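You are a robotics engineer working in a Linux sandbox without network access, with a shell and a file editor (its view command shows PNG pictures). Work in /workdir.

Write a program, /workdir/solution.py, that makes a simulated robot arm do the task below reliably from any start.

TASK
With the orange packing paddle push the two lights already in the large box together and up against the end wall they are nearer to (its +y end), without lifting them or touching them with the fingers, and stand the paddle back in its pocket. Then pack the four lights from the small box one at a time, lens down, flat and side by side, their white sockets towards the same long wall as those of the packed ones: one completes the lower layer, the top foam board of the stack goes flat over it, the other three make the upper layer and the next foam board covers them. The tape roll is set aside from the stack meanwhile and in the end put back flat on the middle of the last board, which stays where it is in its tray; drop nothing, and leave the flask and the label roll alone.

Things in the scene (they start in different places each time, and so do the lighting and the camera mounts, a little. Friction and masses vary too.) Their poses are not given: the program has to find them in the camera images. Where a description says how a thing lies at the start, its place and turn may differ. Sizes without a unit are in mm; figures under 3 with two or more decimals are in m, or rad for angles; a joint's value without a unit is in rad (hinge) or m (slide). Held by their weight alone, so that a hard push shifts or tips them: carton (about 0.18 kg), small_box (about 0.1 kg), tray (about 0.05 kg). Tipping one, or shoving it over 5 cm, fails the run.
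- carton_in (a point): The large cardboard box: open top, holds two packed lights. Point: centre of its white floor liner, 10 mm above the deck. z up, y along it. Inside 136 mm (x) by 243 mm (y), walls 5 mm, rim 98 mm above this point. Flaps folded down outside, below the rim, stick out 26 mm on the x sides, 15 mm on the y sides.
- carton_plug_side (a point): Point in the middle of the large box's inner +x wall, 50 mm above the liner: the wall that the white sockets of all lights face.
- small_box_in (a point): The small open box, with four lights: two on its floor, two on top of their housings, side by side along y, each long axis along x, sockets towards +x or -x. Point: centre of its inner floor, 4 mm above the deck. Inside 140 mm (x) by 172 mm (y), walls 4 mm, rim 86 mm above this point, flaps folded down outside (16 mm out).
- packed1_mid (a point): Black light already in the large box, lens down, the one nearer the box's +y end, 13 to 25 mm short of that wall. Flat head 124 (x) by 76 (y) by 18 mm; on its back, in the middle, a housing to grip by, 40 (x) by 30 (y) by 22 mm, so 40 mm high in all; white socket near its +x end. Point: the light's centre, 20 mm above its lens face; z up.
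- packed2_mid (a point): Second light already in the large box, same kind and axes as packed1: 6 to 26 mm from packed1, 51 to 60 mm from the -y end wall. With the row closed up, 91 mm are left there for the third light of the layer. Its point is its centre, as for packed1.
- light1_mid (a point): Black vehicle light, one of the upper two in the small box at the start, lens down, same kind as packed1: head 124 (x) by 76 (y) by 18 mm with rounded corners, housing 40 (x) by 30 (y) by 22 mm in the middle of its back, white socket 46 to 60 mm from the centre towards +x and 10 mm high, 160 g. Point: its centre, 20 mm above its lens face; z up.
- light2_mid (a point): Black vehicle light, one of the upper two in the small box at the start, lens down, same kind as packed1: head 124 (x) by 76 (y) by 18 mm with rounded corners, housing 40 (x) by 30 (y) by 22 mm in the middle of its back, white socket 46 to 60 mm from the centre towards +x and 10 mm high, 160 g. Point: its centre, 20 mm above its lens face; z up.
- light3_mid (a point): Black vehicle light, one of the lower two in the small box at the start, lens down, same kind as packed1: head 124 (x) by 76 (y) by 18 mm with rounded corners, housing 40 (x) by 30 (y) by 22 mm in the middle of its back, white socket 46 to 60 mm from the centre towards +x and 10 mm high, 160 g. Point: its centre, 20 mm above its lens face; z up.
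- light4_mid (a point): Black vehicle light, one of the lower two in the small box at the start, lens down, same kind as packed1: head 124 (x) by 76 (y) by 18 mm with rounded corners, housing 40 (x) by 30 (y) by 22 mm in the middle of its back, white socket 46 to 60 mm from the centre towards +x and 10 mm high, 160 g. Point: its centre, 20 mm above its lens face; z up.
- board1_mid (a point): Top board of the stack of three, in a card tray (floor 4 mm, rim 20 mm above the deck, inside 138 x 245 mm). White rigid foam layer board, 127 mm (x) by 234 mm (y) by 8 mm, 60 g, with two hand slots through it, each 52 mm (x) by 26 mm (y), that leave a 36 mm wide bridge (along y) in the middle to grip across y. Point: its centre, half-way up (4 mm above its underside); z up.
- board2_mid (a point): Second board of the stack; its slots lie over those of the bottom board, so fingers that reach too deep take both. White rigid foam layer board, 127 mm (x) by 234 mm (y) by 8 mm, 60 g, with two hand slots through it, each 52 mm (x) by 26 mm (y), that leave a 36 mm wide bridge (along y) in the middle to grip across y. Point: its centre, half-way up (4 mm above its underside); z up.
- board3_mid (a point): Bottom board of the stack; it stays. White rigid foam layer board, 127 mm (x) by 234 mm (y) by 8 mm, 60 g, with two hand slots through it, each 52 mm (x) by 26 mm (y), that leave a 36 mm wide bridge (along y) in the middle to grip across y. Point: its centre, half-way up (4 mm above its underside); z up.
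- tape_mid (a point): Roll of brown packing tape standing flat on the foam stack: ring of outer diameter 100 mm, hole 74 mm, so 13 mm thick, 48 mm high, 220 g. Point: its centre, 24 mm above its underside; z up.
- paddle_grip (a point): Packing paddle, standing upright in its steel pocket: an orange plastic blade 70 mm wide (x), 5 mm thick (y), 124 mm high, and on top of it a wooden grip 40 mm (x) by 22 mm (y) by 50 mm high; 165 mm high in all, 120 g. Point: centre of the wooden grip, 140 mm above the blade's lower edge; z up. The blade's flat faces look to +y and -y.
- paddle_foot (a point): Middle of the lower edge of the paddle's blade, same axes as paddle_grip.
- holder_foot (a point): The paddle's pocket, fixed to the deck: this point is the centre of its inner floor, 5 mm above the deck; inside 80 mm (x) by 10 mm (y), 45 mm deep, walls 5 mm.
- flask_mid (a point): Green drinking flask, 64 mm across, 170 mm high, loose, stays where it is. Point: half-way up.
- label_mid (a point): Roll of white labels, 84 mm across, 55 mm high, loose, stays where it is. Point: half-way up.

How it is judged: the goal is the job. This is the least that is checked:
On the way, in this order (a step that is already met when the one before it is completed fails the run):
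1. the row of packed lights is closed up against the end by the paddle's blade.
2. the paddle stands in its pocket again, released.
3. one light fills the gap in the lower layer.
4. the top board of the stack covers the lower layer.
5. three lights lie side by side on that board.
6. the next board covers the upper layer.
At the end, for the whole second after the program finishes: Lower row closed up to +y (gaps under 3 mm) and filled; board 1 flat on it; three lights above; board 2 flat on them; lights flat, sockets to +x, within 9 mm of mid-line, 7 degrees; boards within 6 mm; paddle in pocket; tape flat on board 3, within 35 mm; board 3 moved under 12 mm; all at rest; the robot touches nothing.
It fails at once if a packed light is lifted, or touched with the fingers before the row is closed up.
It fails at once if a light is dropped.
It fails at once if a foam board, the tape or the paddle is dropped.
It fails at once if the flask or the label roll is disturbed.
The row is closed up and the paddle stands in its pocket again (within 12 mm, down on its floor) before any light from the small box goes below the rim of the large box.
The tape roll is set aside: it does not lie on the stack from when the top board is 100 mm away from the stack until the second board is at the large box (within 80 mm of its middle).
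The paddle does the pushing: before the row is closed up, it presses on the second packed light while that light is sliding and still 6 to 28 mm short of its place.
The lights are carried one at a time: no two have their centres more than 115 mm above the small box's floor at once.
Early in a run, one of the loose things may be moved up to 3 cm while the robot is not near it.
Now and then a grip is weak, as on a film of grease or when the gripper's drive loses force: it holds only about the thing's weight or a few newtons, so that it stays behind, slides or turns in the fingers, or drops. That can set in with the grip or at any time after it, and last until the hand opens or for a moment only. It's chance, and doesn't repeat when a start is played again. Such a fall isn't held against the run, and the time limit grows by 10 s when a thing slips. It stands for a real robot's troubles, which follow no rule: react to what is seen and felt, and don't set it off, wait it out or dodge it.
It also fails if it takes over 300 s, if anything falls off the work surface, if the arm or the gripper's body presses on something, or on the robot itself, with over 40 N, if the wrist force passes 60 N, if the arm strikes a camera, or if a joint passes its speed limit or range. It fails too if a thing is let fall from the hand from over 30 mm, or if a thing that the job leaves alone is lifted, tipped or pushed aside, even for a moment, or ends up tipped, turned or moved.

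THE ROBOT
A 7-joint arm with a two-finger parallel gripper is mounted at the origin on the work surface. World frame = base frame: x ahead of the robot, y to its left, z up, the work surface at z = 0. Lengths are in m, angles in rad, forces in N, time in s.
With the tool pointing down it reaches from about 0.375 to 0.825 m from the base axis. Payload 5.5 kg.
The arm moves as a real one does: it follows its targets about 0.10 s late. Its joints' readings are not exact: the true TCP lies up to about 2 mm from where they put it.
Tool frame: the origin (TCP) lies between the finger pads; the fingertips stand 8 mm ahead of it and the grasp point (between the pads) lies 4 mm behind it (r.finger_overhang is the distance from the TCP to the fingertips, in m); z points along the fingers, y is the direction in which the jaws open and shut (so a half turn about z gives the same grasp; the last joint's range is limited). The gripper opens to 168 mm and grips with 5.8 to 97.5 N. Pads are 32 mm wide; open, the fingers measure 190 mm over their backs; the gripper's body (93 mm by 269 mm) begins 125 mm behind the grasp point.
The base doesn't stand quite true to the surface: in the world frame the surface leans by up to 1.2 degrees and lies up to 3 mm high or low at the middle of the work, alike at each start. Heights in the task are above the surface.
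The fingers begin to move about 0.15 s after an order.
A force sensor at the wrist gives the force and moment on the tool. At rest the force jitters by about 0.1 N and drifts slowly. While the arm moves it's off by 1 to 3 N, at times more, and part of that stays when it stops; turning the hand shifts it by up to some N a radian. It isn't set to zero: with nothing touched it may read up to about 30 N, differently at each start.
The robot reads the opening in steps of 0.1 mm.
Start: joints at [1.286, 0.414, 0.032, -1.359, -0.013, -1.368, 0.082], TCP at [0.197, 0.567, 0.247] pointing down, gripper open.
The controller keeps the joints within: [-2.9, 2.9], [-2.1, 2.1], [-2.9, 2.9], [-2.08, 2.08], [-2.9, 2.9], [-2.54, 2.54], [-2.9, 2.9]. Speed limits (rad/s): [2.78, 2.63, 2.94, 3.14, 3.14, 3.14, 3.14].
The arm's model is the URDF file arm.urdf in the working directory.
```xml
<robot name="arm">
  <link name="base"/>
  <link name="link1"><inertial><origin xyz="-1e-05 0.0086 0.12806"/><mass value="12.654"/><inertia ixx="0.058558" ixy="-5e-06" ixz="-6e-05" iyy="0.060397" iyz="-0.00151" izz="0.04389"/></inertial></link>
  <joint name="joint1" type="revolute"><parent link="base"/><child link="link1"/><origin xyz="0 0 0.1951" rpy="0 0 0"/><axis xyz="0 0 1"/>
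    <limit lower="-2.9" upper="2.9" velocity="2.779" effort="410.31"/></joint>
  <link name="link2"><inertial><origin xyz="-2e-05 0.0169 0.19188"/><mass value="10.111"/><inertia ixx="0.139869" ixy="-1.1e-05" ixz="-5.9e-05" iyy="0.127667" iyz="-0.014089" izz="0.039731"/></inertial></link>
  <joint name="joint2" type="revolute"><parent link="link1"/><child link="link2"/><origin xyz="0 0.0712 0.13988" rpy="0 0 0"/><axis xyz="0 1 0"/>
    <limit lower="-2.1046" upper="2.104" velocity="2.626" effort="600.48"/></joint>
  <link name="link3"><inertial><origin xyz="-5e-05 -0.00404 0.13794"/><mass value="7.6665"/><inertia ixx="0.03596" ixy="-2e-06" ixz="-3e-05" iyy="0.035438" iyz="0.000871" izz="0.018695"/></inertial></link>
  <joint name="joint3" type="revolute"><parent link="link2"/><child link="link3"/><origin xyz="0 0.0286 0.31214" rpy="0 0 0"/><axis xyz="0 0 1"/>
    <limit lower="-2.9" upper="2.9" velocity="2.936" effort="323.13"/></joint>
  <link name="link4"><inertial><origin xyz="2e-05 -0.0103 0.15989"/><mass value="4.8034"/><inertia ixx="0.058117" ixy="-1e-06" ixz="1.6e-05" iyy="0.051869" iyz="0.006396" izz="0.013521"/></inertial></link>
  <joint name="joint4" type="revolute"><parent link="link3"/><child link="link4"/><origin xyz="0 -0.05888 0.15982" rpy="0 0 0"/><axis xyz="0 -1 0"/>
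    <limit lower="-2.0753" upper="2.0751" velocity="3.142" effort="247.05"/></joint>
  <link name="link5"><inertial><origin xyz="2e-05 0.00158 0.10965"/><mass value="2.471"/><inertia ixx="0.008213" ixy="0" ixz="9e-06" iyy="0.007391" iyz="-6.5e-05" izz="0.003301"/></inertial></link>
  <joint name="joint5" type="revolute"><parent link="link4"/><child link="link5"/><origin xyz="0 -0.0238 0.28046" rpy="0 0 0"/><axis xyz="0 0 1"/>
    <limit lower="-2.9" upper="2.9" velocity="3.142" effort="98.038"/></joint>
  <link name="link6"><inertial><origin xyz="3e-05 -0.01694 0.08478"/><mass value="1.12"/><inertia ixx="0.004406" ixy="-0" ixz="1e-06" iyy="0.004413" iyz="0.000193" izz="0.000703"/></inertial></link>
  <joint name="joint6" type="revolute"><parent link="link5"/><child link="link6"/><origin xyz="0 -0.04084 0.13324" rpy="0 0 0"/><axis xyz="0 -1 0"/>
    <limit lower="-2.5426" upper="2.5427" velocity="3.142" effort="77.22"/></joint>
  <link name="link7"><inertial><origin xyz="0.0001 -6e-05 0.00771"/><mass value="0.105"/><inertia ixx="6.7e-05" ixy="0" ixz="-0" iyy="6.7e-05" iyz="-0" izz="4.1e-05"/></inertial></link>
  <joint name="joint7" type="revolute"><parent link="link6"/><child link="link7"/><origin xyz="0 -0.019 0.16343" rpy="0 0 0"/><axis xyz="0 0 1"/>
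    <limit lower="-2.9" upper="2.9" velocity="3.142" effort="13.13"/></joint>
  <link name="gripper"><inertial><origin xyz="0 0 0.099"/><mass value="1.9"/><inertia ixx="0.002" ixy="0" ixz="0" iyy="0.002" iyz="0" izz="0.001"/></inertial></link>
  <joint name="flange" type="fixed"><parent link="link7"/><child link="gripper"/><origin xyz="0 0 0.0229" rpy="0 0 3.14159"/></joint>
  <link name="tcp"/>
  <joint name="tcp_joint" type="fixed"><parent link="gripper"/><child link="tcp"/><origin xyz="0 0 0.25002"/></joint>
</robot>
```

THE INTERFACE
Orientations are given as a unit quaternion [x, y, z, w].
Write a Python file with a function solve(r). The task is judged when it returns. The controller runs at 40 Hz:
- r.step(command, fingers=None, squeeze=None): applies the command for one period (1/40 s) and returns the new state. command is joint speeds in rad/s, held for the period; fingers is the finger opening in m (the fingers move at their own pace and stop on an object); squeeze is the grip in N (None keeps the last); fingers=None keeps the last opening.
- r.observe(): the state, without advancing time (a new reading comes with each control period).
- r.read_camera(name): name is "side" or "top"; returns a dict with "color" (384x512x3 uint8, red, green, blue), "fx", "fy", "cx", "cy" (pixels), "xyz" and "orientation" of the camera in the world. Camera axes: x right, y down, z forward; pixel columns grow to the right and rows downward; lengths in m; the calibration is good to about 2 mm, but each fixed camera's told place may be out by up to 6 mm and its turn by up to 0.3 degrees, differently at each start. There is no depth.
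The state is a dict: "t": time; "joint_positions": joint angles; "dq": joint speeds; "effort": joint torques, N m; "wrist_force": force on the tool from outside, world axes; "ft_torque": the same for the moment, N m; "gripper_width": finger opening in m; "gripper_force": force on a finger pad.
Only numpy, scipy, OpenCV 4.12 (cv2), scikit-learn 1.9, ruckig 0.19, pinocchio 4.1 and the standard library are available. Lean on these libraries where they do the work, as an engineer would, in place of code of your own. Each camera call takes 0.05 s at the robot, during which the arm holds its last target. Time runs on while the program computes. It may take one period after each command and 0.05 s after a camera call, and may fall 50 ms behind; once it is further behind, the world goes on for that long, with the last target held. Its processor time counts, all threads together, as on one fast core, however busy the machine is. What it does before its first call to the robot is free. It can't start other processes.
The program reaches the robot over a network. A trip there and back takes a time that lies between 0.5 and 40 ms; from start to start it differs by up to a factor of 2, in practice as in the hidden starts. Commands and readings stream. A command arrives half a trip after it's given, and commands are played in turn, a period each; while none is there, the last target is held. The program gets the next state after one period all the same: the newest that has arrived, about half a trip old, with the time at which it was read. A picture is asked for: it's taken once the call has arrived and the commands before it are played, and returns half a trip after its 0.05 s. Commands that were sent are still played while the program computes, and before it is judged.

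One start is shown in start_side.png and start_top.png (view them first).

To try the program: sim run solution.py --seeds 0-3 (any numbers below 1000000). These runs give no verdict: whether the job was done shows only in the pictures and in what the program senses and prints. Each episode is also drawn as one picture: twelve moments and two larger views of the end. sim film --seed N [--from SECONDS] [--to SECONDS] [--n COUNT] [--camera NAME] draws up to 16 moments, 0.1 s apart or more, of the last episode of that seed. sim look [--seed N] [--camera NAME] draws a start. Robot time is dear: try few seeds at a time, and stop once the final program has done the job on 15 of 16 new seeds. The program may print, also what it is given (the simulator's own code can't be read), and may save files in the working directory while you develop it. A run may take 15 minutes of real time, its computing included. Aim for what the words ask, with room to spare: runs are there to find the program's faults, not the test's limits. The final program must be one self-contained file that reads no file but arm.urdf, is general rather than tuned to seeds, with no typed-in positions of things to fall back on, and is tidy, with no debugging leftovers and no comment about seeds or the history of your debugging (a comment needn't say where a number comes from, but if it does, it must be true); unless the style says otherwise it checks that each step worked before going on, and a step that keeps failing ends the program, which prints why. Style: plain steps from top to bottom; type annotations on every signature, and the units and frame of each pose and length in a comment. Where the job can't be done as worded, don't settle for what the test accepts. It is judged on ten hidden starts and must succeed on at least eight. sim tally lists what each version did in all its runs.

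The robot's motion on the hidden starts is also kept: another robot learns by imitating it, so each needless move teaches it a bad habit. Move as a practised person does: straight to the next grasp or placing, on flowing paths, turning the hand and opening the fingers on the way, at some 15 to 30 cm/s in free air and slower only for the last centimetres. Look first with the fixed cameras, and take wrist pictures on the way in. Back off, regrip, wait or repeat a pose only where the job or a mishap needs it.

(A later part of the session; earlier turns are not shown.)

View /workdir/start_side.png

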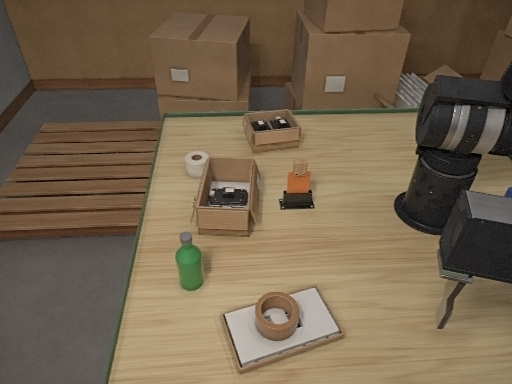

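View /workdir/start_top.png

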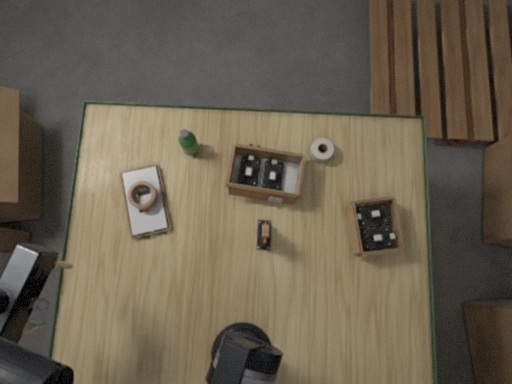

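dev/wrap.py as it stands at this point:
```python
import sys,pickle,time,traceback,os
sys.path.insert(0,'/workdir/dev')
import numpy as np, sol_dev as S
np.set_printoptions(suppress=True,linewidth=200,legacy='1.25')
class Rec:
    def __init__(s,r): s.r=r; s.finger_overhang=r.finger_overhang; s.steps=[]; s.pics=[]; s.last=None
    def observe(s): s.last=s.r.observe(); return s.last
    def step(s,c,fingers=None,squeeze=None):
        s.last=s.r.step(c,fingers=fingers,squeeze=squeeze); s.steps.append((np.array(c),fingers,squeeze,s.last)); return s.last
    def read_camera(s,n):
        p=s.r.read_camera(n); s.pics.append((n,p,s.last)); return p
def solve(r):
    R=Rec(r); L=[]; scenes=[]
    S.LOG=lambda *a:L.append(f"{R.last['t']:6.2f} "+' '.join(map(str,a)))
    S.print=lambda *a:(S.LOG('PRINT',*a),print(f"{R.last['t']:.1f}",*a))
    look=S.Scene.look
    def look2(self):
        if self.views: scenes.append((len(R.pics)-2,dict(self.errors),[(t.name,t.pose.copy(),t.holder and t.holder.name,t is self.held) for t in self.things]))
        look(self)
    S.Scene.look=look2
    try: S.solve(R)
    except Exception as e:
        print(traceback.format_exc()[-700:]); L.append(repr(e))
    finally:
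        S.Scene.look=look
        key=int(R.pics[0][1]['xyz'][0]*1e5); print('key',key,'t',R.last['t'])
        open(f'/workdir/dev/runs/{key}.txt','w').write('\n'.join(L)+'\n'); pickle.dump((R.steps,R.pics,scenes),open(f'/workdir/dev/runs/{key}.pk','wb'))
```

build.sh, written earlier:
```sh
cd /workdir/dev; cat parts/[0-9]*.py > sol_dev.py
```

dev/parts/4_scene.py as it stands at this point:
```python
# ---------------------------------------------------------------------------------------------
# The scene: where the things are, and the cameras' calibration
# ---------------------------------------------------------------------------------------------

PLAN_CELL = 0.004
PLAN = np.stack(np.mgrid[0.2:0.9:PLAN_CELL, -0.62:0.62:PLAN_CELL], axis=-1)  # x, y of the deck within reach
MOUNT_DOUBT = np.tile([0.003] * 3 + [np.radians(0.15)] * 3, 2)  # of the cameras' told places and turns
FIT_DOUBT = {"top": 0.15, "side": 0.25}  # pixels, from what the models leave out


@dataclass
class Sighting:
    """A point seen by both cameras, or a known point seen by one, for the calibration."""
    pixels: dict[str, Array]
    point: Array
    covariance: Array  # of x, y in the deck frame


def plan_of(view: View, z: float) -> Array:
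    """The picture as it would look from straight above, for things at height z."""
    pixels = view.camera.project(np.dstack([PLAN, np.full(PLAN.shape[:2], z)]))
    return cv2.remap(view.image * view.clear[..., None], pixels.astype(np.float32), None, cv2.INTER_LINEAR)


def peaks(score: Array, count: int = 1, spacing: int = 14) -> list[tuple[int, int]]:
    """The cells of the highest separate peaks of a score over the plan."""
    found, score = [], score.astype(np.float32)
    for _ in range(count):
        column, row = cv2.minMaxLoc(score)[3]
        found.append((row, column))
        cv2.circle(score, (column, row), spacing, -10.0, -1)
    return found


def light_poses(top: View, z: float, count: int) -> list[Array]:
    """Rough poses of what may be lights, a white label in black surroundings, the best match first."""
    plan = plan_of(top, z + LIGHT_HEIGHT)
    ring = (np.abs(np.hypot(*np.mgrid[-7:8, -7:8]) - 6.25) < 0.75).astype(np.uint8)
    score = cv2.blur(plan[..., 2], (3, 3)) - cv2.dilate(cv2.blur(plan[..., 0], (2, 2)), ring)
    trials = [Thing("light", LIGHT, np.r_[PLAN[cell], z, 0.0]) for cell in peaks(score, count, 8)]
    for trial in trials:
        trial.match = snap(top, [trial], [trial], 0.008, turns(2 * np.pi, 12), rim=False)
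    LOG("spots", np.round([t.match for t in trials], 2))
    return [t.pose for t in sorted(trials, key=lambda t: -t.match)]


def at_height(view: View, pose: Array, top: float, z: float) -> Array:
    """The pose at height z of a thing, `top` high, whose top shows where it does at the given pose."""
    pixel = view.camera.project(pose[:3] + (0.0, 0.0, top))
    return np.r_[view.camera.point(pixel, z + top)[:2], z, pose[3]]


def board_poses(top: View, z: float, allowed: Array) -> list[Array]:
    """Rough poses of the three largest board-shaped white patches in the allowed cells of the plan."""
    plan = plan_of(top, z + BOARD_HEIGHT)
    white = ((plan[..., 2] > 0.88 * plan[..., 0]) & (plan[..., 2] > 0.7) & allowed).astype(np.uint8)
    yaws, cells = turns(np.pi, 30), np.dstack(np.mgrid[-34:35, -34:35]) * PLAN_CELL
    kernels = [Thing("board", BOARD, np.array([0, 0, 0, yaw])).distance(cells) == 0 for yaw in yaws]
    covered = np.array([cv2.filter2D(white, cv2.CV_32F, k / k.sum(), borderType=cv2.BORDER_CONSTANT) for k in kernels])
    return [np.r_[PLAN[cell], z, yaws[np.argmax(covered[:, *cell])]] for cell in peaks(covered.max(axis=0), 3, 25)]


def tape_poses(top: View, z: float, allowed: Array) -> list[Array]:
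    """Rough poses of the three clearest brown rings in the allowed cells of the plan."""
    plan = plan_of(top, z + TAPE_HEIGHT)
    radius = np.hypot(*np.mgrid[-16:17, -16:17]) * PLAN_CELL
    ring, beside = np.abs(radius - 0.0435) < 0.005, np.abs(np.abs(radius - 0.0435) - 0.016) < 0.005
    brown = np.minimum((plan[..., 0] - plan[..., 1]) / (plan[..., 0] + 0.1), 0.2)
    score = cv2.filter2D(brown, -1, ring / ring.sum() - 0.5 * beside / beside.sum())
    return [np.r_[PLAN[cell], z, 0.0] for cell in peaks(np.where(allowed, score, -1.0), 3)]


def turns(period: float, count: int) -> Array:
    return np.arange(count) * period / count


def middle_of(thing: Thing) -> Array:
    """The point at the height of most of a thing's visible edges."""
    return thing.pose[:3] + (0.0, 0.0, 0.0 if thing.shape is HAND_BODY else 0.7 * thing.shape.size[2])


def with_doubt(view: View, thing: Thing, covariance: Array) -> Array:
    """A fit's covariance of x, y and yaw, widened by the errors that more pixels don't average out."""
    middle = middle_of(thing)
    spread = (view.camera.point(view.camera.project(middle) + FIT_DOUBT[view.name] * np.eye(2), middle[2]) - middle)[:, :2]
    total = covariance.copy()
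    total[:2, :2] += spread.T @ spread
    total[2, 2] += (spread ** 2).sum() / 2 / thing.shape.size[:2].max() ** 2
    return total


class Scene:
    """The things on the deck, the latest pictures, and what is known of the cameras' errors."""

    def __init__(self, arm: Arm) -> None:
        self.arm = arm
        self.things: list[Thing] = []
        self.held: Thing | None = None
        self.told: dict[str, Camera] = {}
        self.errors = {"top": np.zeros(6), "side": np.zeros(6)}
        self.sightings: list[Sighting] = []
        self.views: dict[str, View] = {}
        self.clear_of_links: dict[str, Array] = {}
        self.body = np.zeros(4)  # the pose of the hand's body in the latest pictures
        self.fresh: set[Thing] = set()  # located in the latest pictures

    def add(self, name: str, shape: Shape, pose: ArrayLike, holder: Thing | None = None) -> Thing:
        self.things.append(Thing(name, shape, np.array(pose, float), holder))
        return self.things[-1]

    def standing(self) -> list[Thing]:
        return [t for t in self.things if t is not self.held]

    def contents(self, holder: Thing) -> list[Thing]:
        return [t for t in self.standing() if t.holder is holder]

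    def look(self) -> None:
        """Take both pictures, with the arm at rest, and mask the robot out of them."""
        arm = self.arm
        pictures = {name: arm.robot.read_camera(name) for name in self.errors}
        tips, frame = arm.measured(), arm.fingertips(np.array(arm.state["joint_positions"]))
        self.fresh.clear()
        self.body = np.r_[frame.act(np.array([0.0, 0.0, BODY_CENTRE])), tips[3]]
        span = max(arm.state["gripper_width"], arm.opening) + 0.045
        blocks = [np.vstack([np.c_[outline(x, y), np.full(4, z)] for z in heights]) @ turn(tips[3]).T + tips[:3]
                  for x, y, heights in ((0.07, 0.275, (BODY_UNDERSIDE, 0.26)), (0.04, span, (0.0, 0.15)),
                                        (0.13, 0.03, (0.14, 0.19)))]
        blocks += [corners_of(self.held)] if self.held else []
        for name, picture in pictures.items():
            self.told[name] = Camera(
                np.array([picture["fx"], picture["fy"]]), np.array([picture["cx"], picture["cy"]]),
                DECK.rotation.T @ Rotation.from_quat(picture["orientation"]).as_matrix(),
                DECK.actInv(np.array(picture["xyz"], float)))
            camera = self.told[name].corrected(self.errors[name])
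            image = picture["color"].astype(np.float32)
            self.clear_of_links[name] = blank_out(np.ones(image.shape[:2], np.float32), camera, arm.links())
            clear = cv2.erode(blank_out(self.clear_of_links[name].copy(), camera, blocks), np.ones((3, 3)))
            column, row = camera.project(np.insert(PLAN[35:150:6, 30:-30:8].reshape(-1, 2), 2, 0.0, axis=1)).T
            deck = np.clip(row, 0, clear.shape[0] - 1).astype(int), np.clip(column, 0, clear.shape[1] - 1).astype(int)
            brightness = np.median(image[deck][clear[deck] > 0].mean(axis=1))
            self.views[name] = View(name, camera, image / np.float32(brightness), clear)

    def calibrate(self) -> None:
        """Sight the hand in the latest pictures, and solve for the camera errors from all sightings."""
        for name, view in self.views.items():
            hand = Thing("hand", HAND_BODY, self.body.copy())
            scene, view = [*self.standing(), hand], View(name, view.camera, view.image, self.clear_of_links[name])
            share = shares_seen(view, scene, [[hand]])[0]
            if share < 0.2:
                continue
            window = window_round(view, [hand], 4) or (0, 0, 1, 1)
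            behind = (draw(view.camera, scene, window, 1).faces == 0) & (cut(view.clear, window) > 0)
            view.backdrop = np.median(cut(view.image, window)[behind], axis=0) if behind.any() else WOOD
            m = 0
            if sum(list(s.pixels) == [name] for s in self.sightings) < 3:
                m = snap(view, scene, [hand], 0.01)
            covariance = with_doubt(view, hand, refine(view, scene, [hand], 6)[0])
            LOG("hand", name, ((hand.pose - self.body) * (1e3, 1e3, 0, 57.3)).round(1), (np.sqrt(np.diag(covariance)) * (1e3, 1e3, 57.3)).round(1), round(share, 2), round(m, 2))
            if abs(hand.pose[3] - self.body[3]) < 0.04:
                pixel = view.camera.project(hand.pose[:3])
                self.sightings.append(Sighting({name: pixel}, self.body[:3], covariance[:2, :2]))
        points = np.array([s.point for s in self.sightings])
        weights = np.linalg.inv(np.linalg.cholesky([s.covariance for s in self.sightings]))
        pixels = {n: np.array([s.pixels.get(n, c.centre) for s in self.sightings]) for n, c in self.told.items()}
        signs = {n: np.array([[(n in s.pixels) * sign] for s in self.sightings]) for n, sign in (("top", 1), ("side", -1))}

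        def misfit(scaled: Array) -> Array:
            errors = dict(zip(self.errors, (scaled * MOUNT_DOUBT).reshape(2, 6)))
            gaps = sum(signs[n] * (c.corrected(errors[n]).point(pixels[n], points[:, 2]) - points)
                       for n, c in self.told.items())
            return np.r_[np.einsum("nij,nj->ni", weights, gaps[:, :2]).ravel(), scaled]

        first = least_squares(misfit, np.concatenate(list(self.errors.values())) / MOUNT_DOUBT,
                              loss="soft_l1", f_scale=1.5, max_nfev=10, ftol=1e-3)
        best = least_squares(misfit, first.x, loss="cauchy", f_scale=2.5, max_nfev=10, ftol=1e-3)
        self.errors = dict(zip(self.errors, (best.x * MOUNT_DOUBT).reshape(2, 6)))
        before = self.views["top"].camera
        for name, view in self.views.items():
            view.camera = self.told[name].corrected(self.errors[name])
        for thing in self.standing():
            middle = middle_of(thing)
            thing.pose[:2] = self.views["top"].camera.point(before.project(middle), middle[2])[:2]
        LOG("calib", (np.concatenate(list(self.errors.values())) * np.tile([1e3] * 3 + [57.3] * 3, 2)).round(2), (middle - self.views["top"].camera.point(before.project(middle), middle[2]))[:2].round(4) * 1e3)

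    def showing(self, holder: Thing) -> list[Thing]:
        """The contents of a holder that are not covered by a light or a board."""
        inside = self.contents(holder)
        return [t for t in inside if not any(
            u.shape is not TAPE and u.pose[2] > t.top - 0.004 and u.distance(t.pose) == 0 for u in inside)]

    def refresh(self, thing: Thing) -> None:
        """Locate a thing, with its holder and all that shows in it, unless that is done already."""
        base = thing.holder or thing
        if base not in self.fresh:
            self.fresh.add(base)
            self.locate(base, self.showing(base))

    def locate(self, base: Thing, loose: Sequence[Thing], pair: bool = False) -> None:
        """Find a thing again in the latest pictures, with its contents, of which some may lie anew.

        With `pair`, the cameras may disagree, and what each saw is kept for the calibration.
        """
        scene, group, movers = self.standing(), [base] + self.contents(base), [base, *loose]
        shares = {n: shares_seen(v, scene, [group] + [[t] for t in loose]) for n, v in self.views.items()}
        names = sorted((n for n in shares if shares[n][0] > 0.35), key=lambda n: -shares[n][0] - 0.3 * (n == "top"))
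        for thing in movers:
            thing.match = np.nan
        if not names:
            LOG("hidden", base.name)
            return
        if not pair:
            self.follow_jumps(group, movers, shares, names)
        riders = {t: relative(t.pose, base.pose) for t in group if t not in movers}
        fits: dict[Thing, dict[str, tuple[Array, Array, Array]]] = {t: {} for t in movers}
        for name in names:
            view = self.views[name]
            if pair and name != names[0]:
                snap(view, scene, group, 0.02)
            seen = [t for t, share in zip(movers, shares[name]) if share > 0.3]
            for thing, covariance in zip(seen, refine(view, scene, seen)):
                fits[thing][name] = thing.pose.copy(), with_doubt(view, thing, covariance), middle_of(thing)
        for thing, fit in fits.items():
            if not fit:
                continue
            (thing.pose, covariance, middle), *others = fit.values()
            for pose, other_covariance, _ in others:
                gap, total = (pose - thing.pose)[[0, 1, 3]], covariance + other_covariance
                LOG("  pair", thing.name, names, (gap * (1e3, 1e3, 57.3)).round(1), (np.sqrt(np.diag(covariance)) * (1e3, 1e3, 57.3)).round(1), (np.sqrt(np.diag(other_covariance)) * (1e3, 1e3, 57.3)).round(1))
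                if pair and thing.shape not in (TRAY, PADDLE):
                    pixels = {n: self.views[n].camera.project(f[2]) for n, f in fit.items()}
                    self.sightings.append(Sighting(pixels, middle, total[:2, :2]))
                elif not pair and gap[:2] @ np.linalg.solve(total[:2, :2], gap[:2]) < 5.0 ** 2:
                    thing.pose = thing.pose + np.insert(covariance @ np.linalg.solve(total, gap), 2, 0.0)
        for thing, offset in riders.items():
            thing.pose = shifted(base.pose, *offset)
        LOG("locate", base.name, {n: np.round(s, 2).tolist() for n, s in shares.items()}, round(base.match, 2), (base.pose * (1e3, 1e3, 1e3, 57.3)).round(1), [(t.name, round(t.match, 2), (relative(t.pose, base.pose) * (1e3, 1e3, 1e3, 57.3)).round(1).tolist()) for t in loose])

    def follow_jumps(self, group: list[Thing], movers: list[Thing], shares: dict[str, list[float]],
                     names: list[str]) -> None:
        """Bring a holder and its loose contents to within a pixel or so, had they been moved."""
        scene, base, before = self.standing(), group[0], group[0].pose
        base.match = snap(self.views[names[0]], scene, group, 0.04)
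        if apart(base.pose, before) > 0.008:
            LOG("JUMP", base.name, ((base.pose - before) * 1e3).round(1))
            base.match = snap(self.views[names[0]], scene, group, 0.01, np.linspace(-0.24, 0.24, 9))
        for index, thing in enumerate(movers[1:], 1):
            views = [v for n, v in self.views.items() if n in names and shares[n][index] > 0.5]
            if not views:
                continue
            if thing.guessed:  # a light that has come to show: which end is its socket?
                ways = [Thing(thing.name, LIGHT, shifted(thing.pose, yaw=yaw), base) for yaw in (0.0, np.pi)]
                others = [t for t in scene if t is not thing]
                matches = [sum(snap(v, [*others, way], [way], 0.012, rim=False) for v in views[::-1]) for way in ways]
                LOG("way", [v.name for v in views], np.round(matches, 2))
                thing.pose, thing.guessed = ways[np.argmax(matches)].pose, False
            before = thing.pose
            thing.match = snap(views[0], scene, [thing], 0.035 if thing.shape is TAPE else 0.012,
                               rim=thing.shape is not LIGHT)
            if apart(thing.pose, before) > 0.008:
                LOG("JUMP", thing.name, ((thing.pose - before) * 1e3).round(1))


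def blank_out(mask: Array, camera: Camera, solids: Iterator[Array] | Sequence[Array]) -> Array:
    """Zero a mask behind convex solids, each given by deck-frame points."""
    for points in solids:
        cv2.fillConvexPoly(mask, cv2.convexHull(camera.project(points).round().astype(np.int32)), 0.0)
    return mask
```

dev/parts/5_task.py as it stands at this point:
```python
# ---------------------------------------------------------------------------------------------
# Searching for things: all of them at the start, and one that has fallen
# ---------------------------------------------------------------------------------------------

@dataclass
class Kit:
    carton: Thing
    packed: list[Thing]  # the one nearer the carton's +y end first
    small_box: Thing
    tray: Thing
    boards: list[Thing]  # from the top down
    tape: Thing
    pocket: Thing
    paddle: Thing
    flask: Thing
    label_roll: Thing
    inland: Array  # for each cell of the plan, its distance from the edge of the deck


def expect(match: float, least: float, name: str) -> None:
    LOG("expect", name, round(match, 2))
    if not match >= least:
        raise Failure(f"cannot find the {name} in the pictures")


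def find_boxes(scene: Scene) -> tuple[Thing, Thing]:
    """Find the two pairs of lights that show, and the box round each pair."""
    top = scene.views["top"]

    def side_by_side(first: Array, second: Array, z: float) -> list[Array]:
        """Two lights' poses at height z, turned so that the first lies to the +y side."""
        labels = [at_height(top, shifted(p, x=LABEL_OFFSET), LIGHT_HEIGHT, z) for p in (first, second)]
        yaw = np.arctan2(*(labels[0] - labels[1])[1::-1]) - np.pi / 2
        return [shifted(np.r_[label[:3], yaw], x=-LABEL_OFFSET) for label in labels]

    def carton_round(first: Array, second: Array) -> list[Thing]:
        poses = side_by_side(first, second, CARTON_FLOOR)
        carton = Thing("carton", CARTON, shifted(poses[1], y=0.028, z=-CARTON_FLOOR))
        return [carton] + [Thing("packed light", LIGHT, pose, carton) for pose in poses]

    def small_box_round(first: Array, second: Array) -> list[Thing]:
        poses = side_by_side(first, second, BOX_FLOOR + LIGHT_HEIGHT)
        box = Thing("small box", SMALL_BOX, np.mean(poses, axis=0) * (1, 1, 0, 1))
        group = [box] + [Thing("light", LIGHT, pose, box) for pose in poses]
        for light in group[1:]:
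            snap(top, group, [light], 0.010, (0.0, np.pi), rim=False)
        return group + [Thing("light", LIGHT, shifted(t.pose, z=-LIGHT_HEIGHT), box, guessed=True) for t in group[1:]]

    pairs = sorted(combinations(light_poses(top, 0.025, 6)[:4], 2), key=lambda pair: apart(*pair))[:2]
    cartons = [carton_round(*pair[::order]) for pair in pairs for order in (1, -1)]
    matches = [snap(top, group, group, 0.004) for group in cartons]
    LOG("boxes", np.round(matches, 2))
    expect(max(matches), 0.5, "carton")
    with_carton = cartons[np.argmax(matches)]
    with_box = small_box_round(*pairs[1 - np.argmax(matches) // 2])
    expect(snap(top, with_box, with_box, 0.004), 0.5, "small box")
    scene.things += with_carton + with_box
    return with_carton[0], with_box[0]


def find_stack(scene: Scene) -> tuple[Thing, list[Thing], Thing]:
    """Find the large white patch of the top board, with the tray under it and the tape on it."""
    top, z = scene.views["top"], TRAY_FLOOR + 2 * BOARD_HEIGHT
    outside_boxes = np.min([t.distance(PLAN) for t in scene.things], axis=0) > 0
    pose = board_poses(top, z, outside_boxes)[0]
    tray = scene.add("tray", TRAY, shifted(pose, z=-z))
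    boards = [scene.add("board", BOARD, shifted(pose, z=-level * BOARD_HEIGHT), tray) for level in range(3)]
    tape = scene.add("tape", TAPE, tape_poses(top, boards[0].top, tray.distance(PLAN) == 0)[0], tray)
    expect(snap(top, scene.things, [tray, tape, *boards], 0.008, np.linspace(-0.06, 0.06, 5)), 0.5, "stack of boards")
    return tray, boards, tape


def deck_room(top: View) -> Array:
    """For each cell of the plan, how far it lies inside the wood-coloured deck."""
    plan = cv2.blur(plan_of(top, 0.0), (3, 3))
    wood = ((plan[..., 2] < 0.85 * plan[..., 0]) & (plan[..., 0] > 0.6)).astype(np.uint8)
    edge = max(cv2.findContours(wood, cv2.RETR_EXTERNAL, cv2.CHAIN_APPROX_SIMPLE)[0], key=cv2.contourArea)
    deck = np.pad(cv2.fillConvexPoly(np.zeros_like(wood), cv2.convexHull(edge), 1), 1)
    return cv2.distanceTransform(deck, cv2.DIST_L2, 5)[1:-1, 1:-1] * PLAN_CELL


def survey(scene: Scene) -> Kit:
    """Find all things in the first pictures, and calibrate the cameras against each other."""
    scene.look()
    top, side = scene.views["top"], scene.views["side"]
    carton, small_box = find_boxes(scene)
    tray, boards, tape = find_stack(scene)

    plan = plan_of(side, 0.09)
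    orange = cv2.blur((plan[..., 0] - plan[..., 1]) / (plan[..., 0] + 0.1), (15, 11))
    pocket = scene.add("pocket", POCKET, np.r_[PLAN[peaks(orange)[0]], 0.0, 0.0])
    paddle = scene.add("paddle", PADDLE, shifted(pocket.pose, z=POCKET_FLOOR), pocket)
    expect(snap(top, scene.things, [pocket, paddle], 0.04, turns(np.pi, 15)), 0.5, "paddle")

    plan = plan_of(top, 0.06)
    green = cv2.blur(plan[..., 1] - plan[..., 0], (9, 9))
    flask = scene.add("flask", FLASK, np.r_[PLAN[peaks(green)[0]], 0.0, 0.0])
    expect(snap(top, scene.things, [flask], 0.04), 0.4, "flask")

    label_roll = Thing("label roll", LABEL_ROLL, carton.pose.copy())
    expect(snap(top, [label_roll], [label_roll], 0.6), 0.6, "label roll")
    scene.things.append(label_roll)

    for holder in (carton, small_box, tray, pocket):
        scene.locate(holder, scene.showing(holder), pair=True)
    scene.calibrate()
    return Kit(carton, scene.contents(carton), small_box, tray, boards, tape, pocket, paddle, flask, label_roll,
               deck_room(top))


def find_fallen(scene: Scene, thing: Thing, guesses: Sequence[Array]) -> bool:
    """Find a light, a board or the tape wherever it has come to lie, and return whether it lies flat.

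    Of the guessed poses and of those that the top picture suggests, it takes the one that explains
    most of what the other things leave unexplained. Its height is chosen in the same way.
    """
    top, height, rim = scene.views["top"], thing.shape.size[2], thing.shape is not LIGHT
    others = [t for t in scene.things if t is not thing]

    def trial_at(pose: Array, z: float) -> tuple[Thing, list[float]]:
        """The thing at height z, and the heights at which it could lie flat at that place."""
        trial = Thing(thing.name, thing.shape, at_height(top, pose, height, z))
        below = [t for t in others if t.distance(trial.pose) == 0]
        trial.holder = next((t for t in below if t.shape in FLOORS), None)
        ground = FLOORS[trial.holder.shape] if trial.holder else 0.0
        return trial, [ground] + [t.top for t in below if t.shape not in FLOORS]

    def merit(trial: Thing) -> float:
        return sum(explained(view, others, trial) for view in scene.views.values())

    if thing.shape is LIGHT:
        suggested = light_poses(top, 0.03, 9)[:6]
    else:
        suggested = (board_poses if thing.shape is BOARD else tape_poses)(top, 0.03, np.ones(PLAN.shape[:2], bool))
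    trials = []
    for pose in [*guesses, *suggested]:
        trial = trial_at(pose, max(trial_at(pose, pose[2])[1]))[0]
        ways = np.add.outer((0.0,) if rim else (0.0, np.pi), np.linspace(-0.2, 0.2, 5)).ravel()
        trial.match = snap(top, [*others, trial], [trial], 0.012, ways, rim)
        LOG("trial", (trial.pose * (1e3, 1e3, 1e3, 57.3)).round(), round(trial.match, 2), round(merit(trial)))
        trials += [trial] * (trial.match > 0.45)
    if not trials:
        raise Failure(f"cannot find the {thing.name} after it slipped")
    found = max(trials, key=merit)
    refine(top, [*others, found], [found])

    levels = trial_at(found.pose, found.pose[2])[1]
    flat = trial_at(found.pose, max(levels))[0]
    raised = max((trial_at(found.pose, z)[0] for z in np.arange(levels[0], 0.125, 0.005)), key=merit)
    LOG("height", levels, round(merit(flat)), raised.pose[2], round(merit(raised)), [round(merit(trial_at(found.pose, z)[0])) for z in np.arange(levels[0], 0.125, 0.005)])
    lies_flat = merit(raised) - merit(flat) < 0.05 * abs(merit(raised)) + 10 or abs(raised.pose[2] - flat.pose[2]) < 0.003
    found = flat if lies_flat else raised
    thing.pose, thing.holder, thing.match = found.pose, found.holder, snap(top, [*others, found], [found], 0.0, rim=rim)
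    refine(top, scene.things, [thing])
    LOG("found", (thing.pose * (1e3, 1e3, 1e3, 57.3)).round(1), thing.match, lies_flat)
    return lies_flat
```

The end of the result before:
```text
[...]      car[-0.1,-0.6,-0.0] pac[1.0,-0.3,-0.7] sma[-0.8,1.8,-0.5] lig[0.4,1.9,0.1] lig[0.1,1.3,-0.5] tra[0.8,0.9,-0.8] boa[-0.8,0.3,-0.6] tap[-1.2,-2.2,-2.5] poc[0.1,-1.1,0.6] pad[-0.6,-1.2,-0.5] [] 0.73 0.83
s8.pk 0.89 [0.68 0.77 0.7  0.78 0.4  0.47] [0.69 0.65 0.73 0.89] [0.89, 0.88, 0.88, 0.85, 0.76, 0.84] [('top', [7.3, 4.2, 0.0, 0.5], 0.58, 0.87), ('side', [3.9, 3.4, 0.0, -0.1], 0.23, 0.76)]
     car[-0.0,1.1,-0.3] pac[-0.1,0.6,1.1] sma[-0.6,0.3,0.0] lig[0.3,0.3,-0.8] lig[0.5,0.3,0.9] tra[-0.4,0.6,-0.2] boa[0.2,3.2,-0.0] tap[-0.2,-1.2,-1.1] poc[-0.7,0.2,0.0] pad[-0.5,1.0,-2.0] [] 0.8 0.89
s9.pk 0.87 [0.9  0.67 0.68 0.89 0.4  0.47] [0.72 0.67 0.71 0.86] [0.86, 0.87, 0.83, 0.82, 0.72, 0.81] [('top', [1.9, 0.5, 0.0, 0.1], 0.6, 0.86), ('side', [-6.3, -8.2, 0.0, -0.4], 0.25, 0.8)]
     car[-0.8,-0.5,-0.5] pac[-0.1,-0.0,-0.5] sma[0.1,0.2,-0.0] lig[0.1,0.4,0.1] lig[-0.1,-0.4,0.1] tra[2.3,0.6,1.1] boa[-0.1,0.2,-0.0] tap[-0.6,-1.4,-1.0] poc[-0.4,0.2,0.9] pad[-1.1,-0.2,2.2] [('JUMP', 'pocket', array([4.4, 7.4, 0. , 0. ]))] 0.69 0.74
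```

```bash
cd /workdir/dev; python - <<'E'
s=open('parts/4_scene.py').read()
s=s.replace('''    def calibrate(self) -> None:
        """Sight the hand in the latest pictures, and solve for the camera errors from all sightings."""
        for name, view in self.views.items():
''','''    def calibrate(self, cameras: Sequence[str] = ("top", "side")) -> None:
        """Sight the hand in the latest pictures, and solve for the camera errors from all sightings."""
        for name, view in ((name, self.views[name]) for name in cameras):
''').replace("key=lambda n: -shares[n][0] - 0.3","key=lambda n: -min(shares[n][0], 1.0) - 0.3")
open('parts/4_scene.py','w').write(s)
s=open('parts/5_task.py').read()
s=s.replace("    scene.calibrate()\n","    scene.calibrate([\"side\"])  # the top camera sees the hand against the clutter beside the deck\n")
open('parts/5_task.py','w').write(s)
E
sh build.sh; cd ..; time sim run dev/wrap.py --seeds 0-3
```

```text
seed 0: ran (88.6 s, 5.14 s of it while the program computed)
  peaks (forces smoothed over 0.04 s; joint_speed as a share of its limit): {'wrist_N': 26.95, 'joint_speed': 0.61}
  printed:
    22.4 light: it did not land as it should
    22.9 light: the hand met something
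    45.3 light: it slipped out of the fingers
    87.1 Done: the carton is packed.
    key 28053 t 87.075
seed 1: ran (90.21 s, 4.38 s of it while the program computed)
  peaks (forces smoothed over 0.04 s; joint_speed as a share of its limit): {'wrist_N': 13.74, 'joint_speed': 0.48}
  printed:
    9.6 paddle: the grip lost its force
    88.6 Done: the carton is packed.
    key 26321 t 88.575
seed 2: ran (80.95 s, 3.82 s of it while the program computed)
  peaks (forces smoothed over 0.04 s; joint_speed as a share of its limit): {'wrist_N': 13.62, 'joint_speed': 0.63}
  printed:
    79.4 Done: the carton is packed.
    key 27469 t 79.3833
seed 3: ran (41.04 s, 2.67 s of it while the program computed)
  peaks (forces smoothed over 0.04 s; joint_speed as a share of its limit): {'wrist_N': 13.77, 'joint_speed': 0.49}
  printed:
    36.7 tape: it does not lie where it was put
    39.4 Stopped: cannot find the tape after it slipped
    key 28773 t 39.4333
seed 0 drawn, picture: /workdir/pics/film_38_0.png
seed 1 drawn, picture: /workdir/pics/film_38_1.png
seed 2 drawn, picture: /workdir/pics/film_38_2.png
seed 3 drawn, picture: /workdir/pics/film_38_3.png
4 run

real	2m32.049s
user	0m0.032s
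sys	0m0.001s
```

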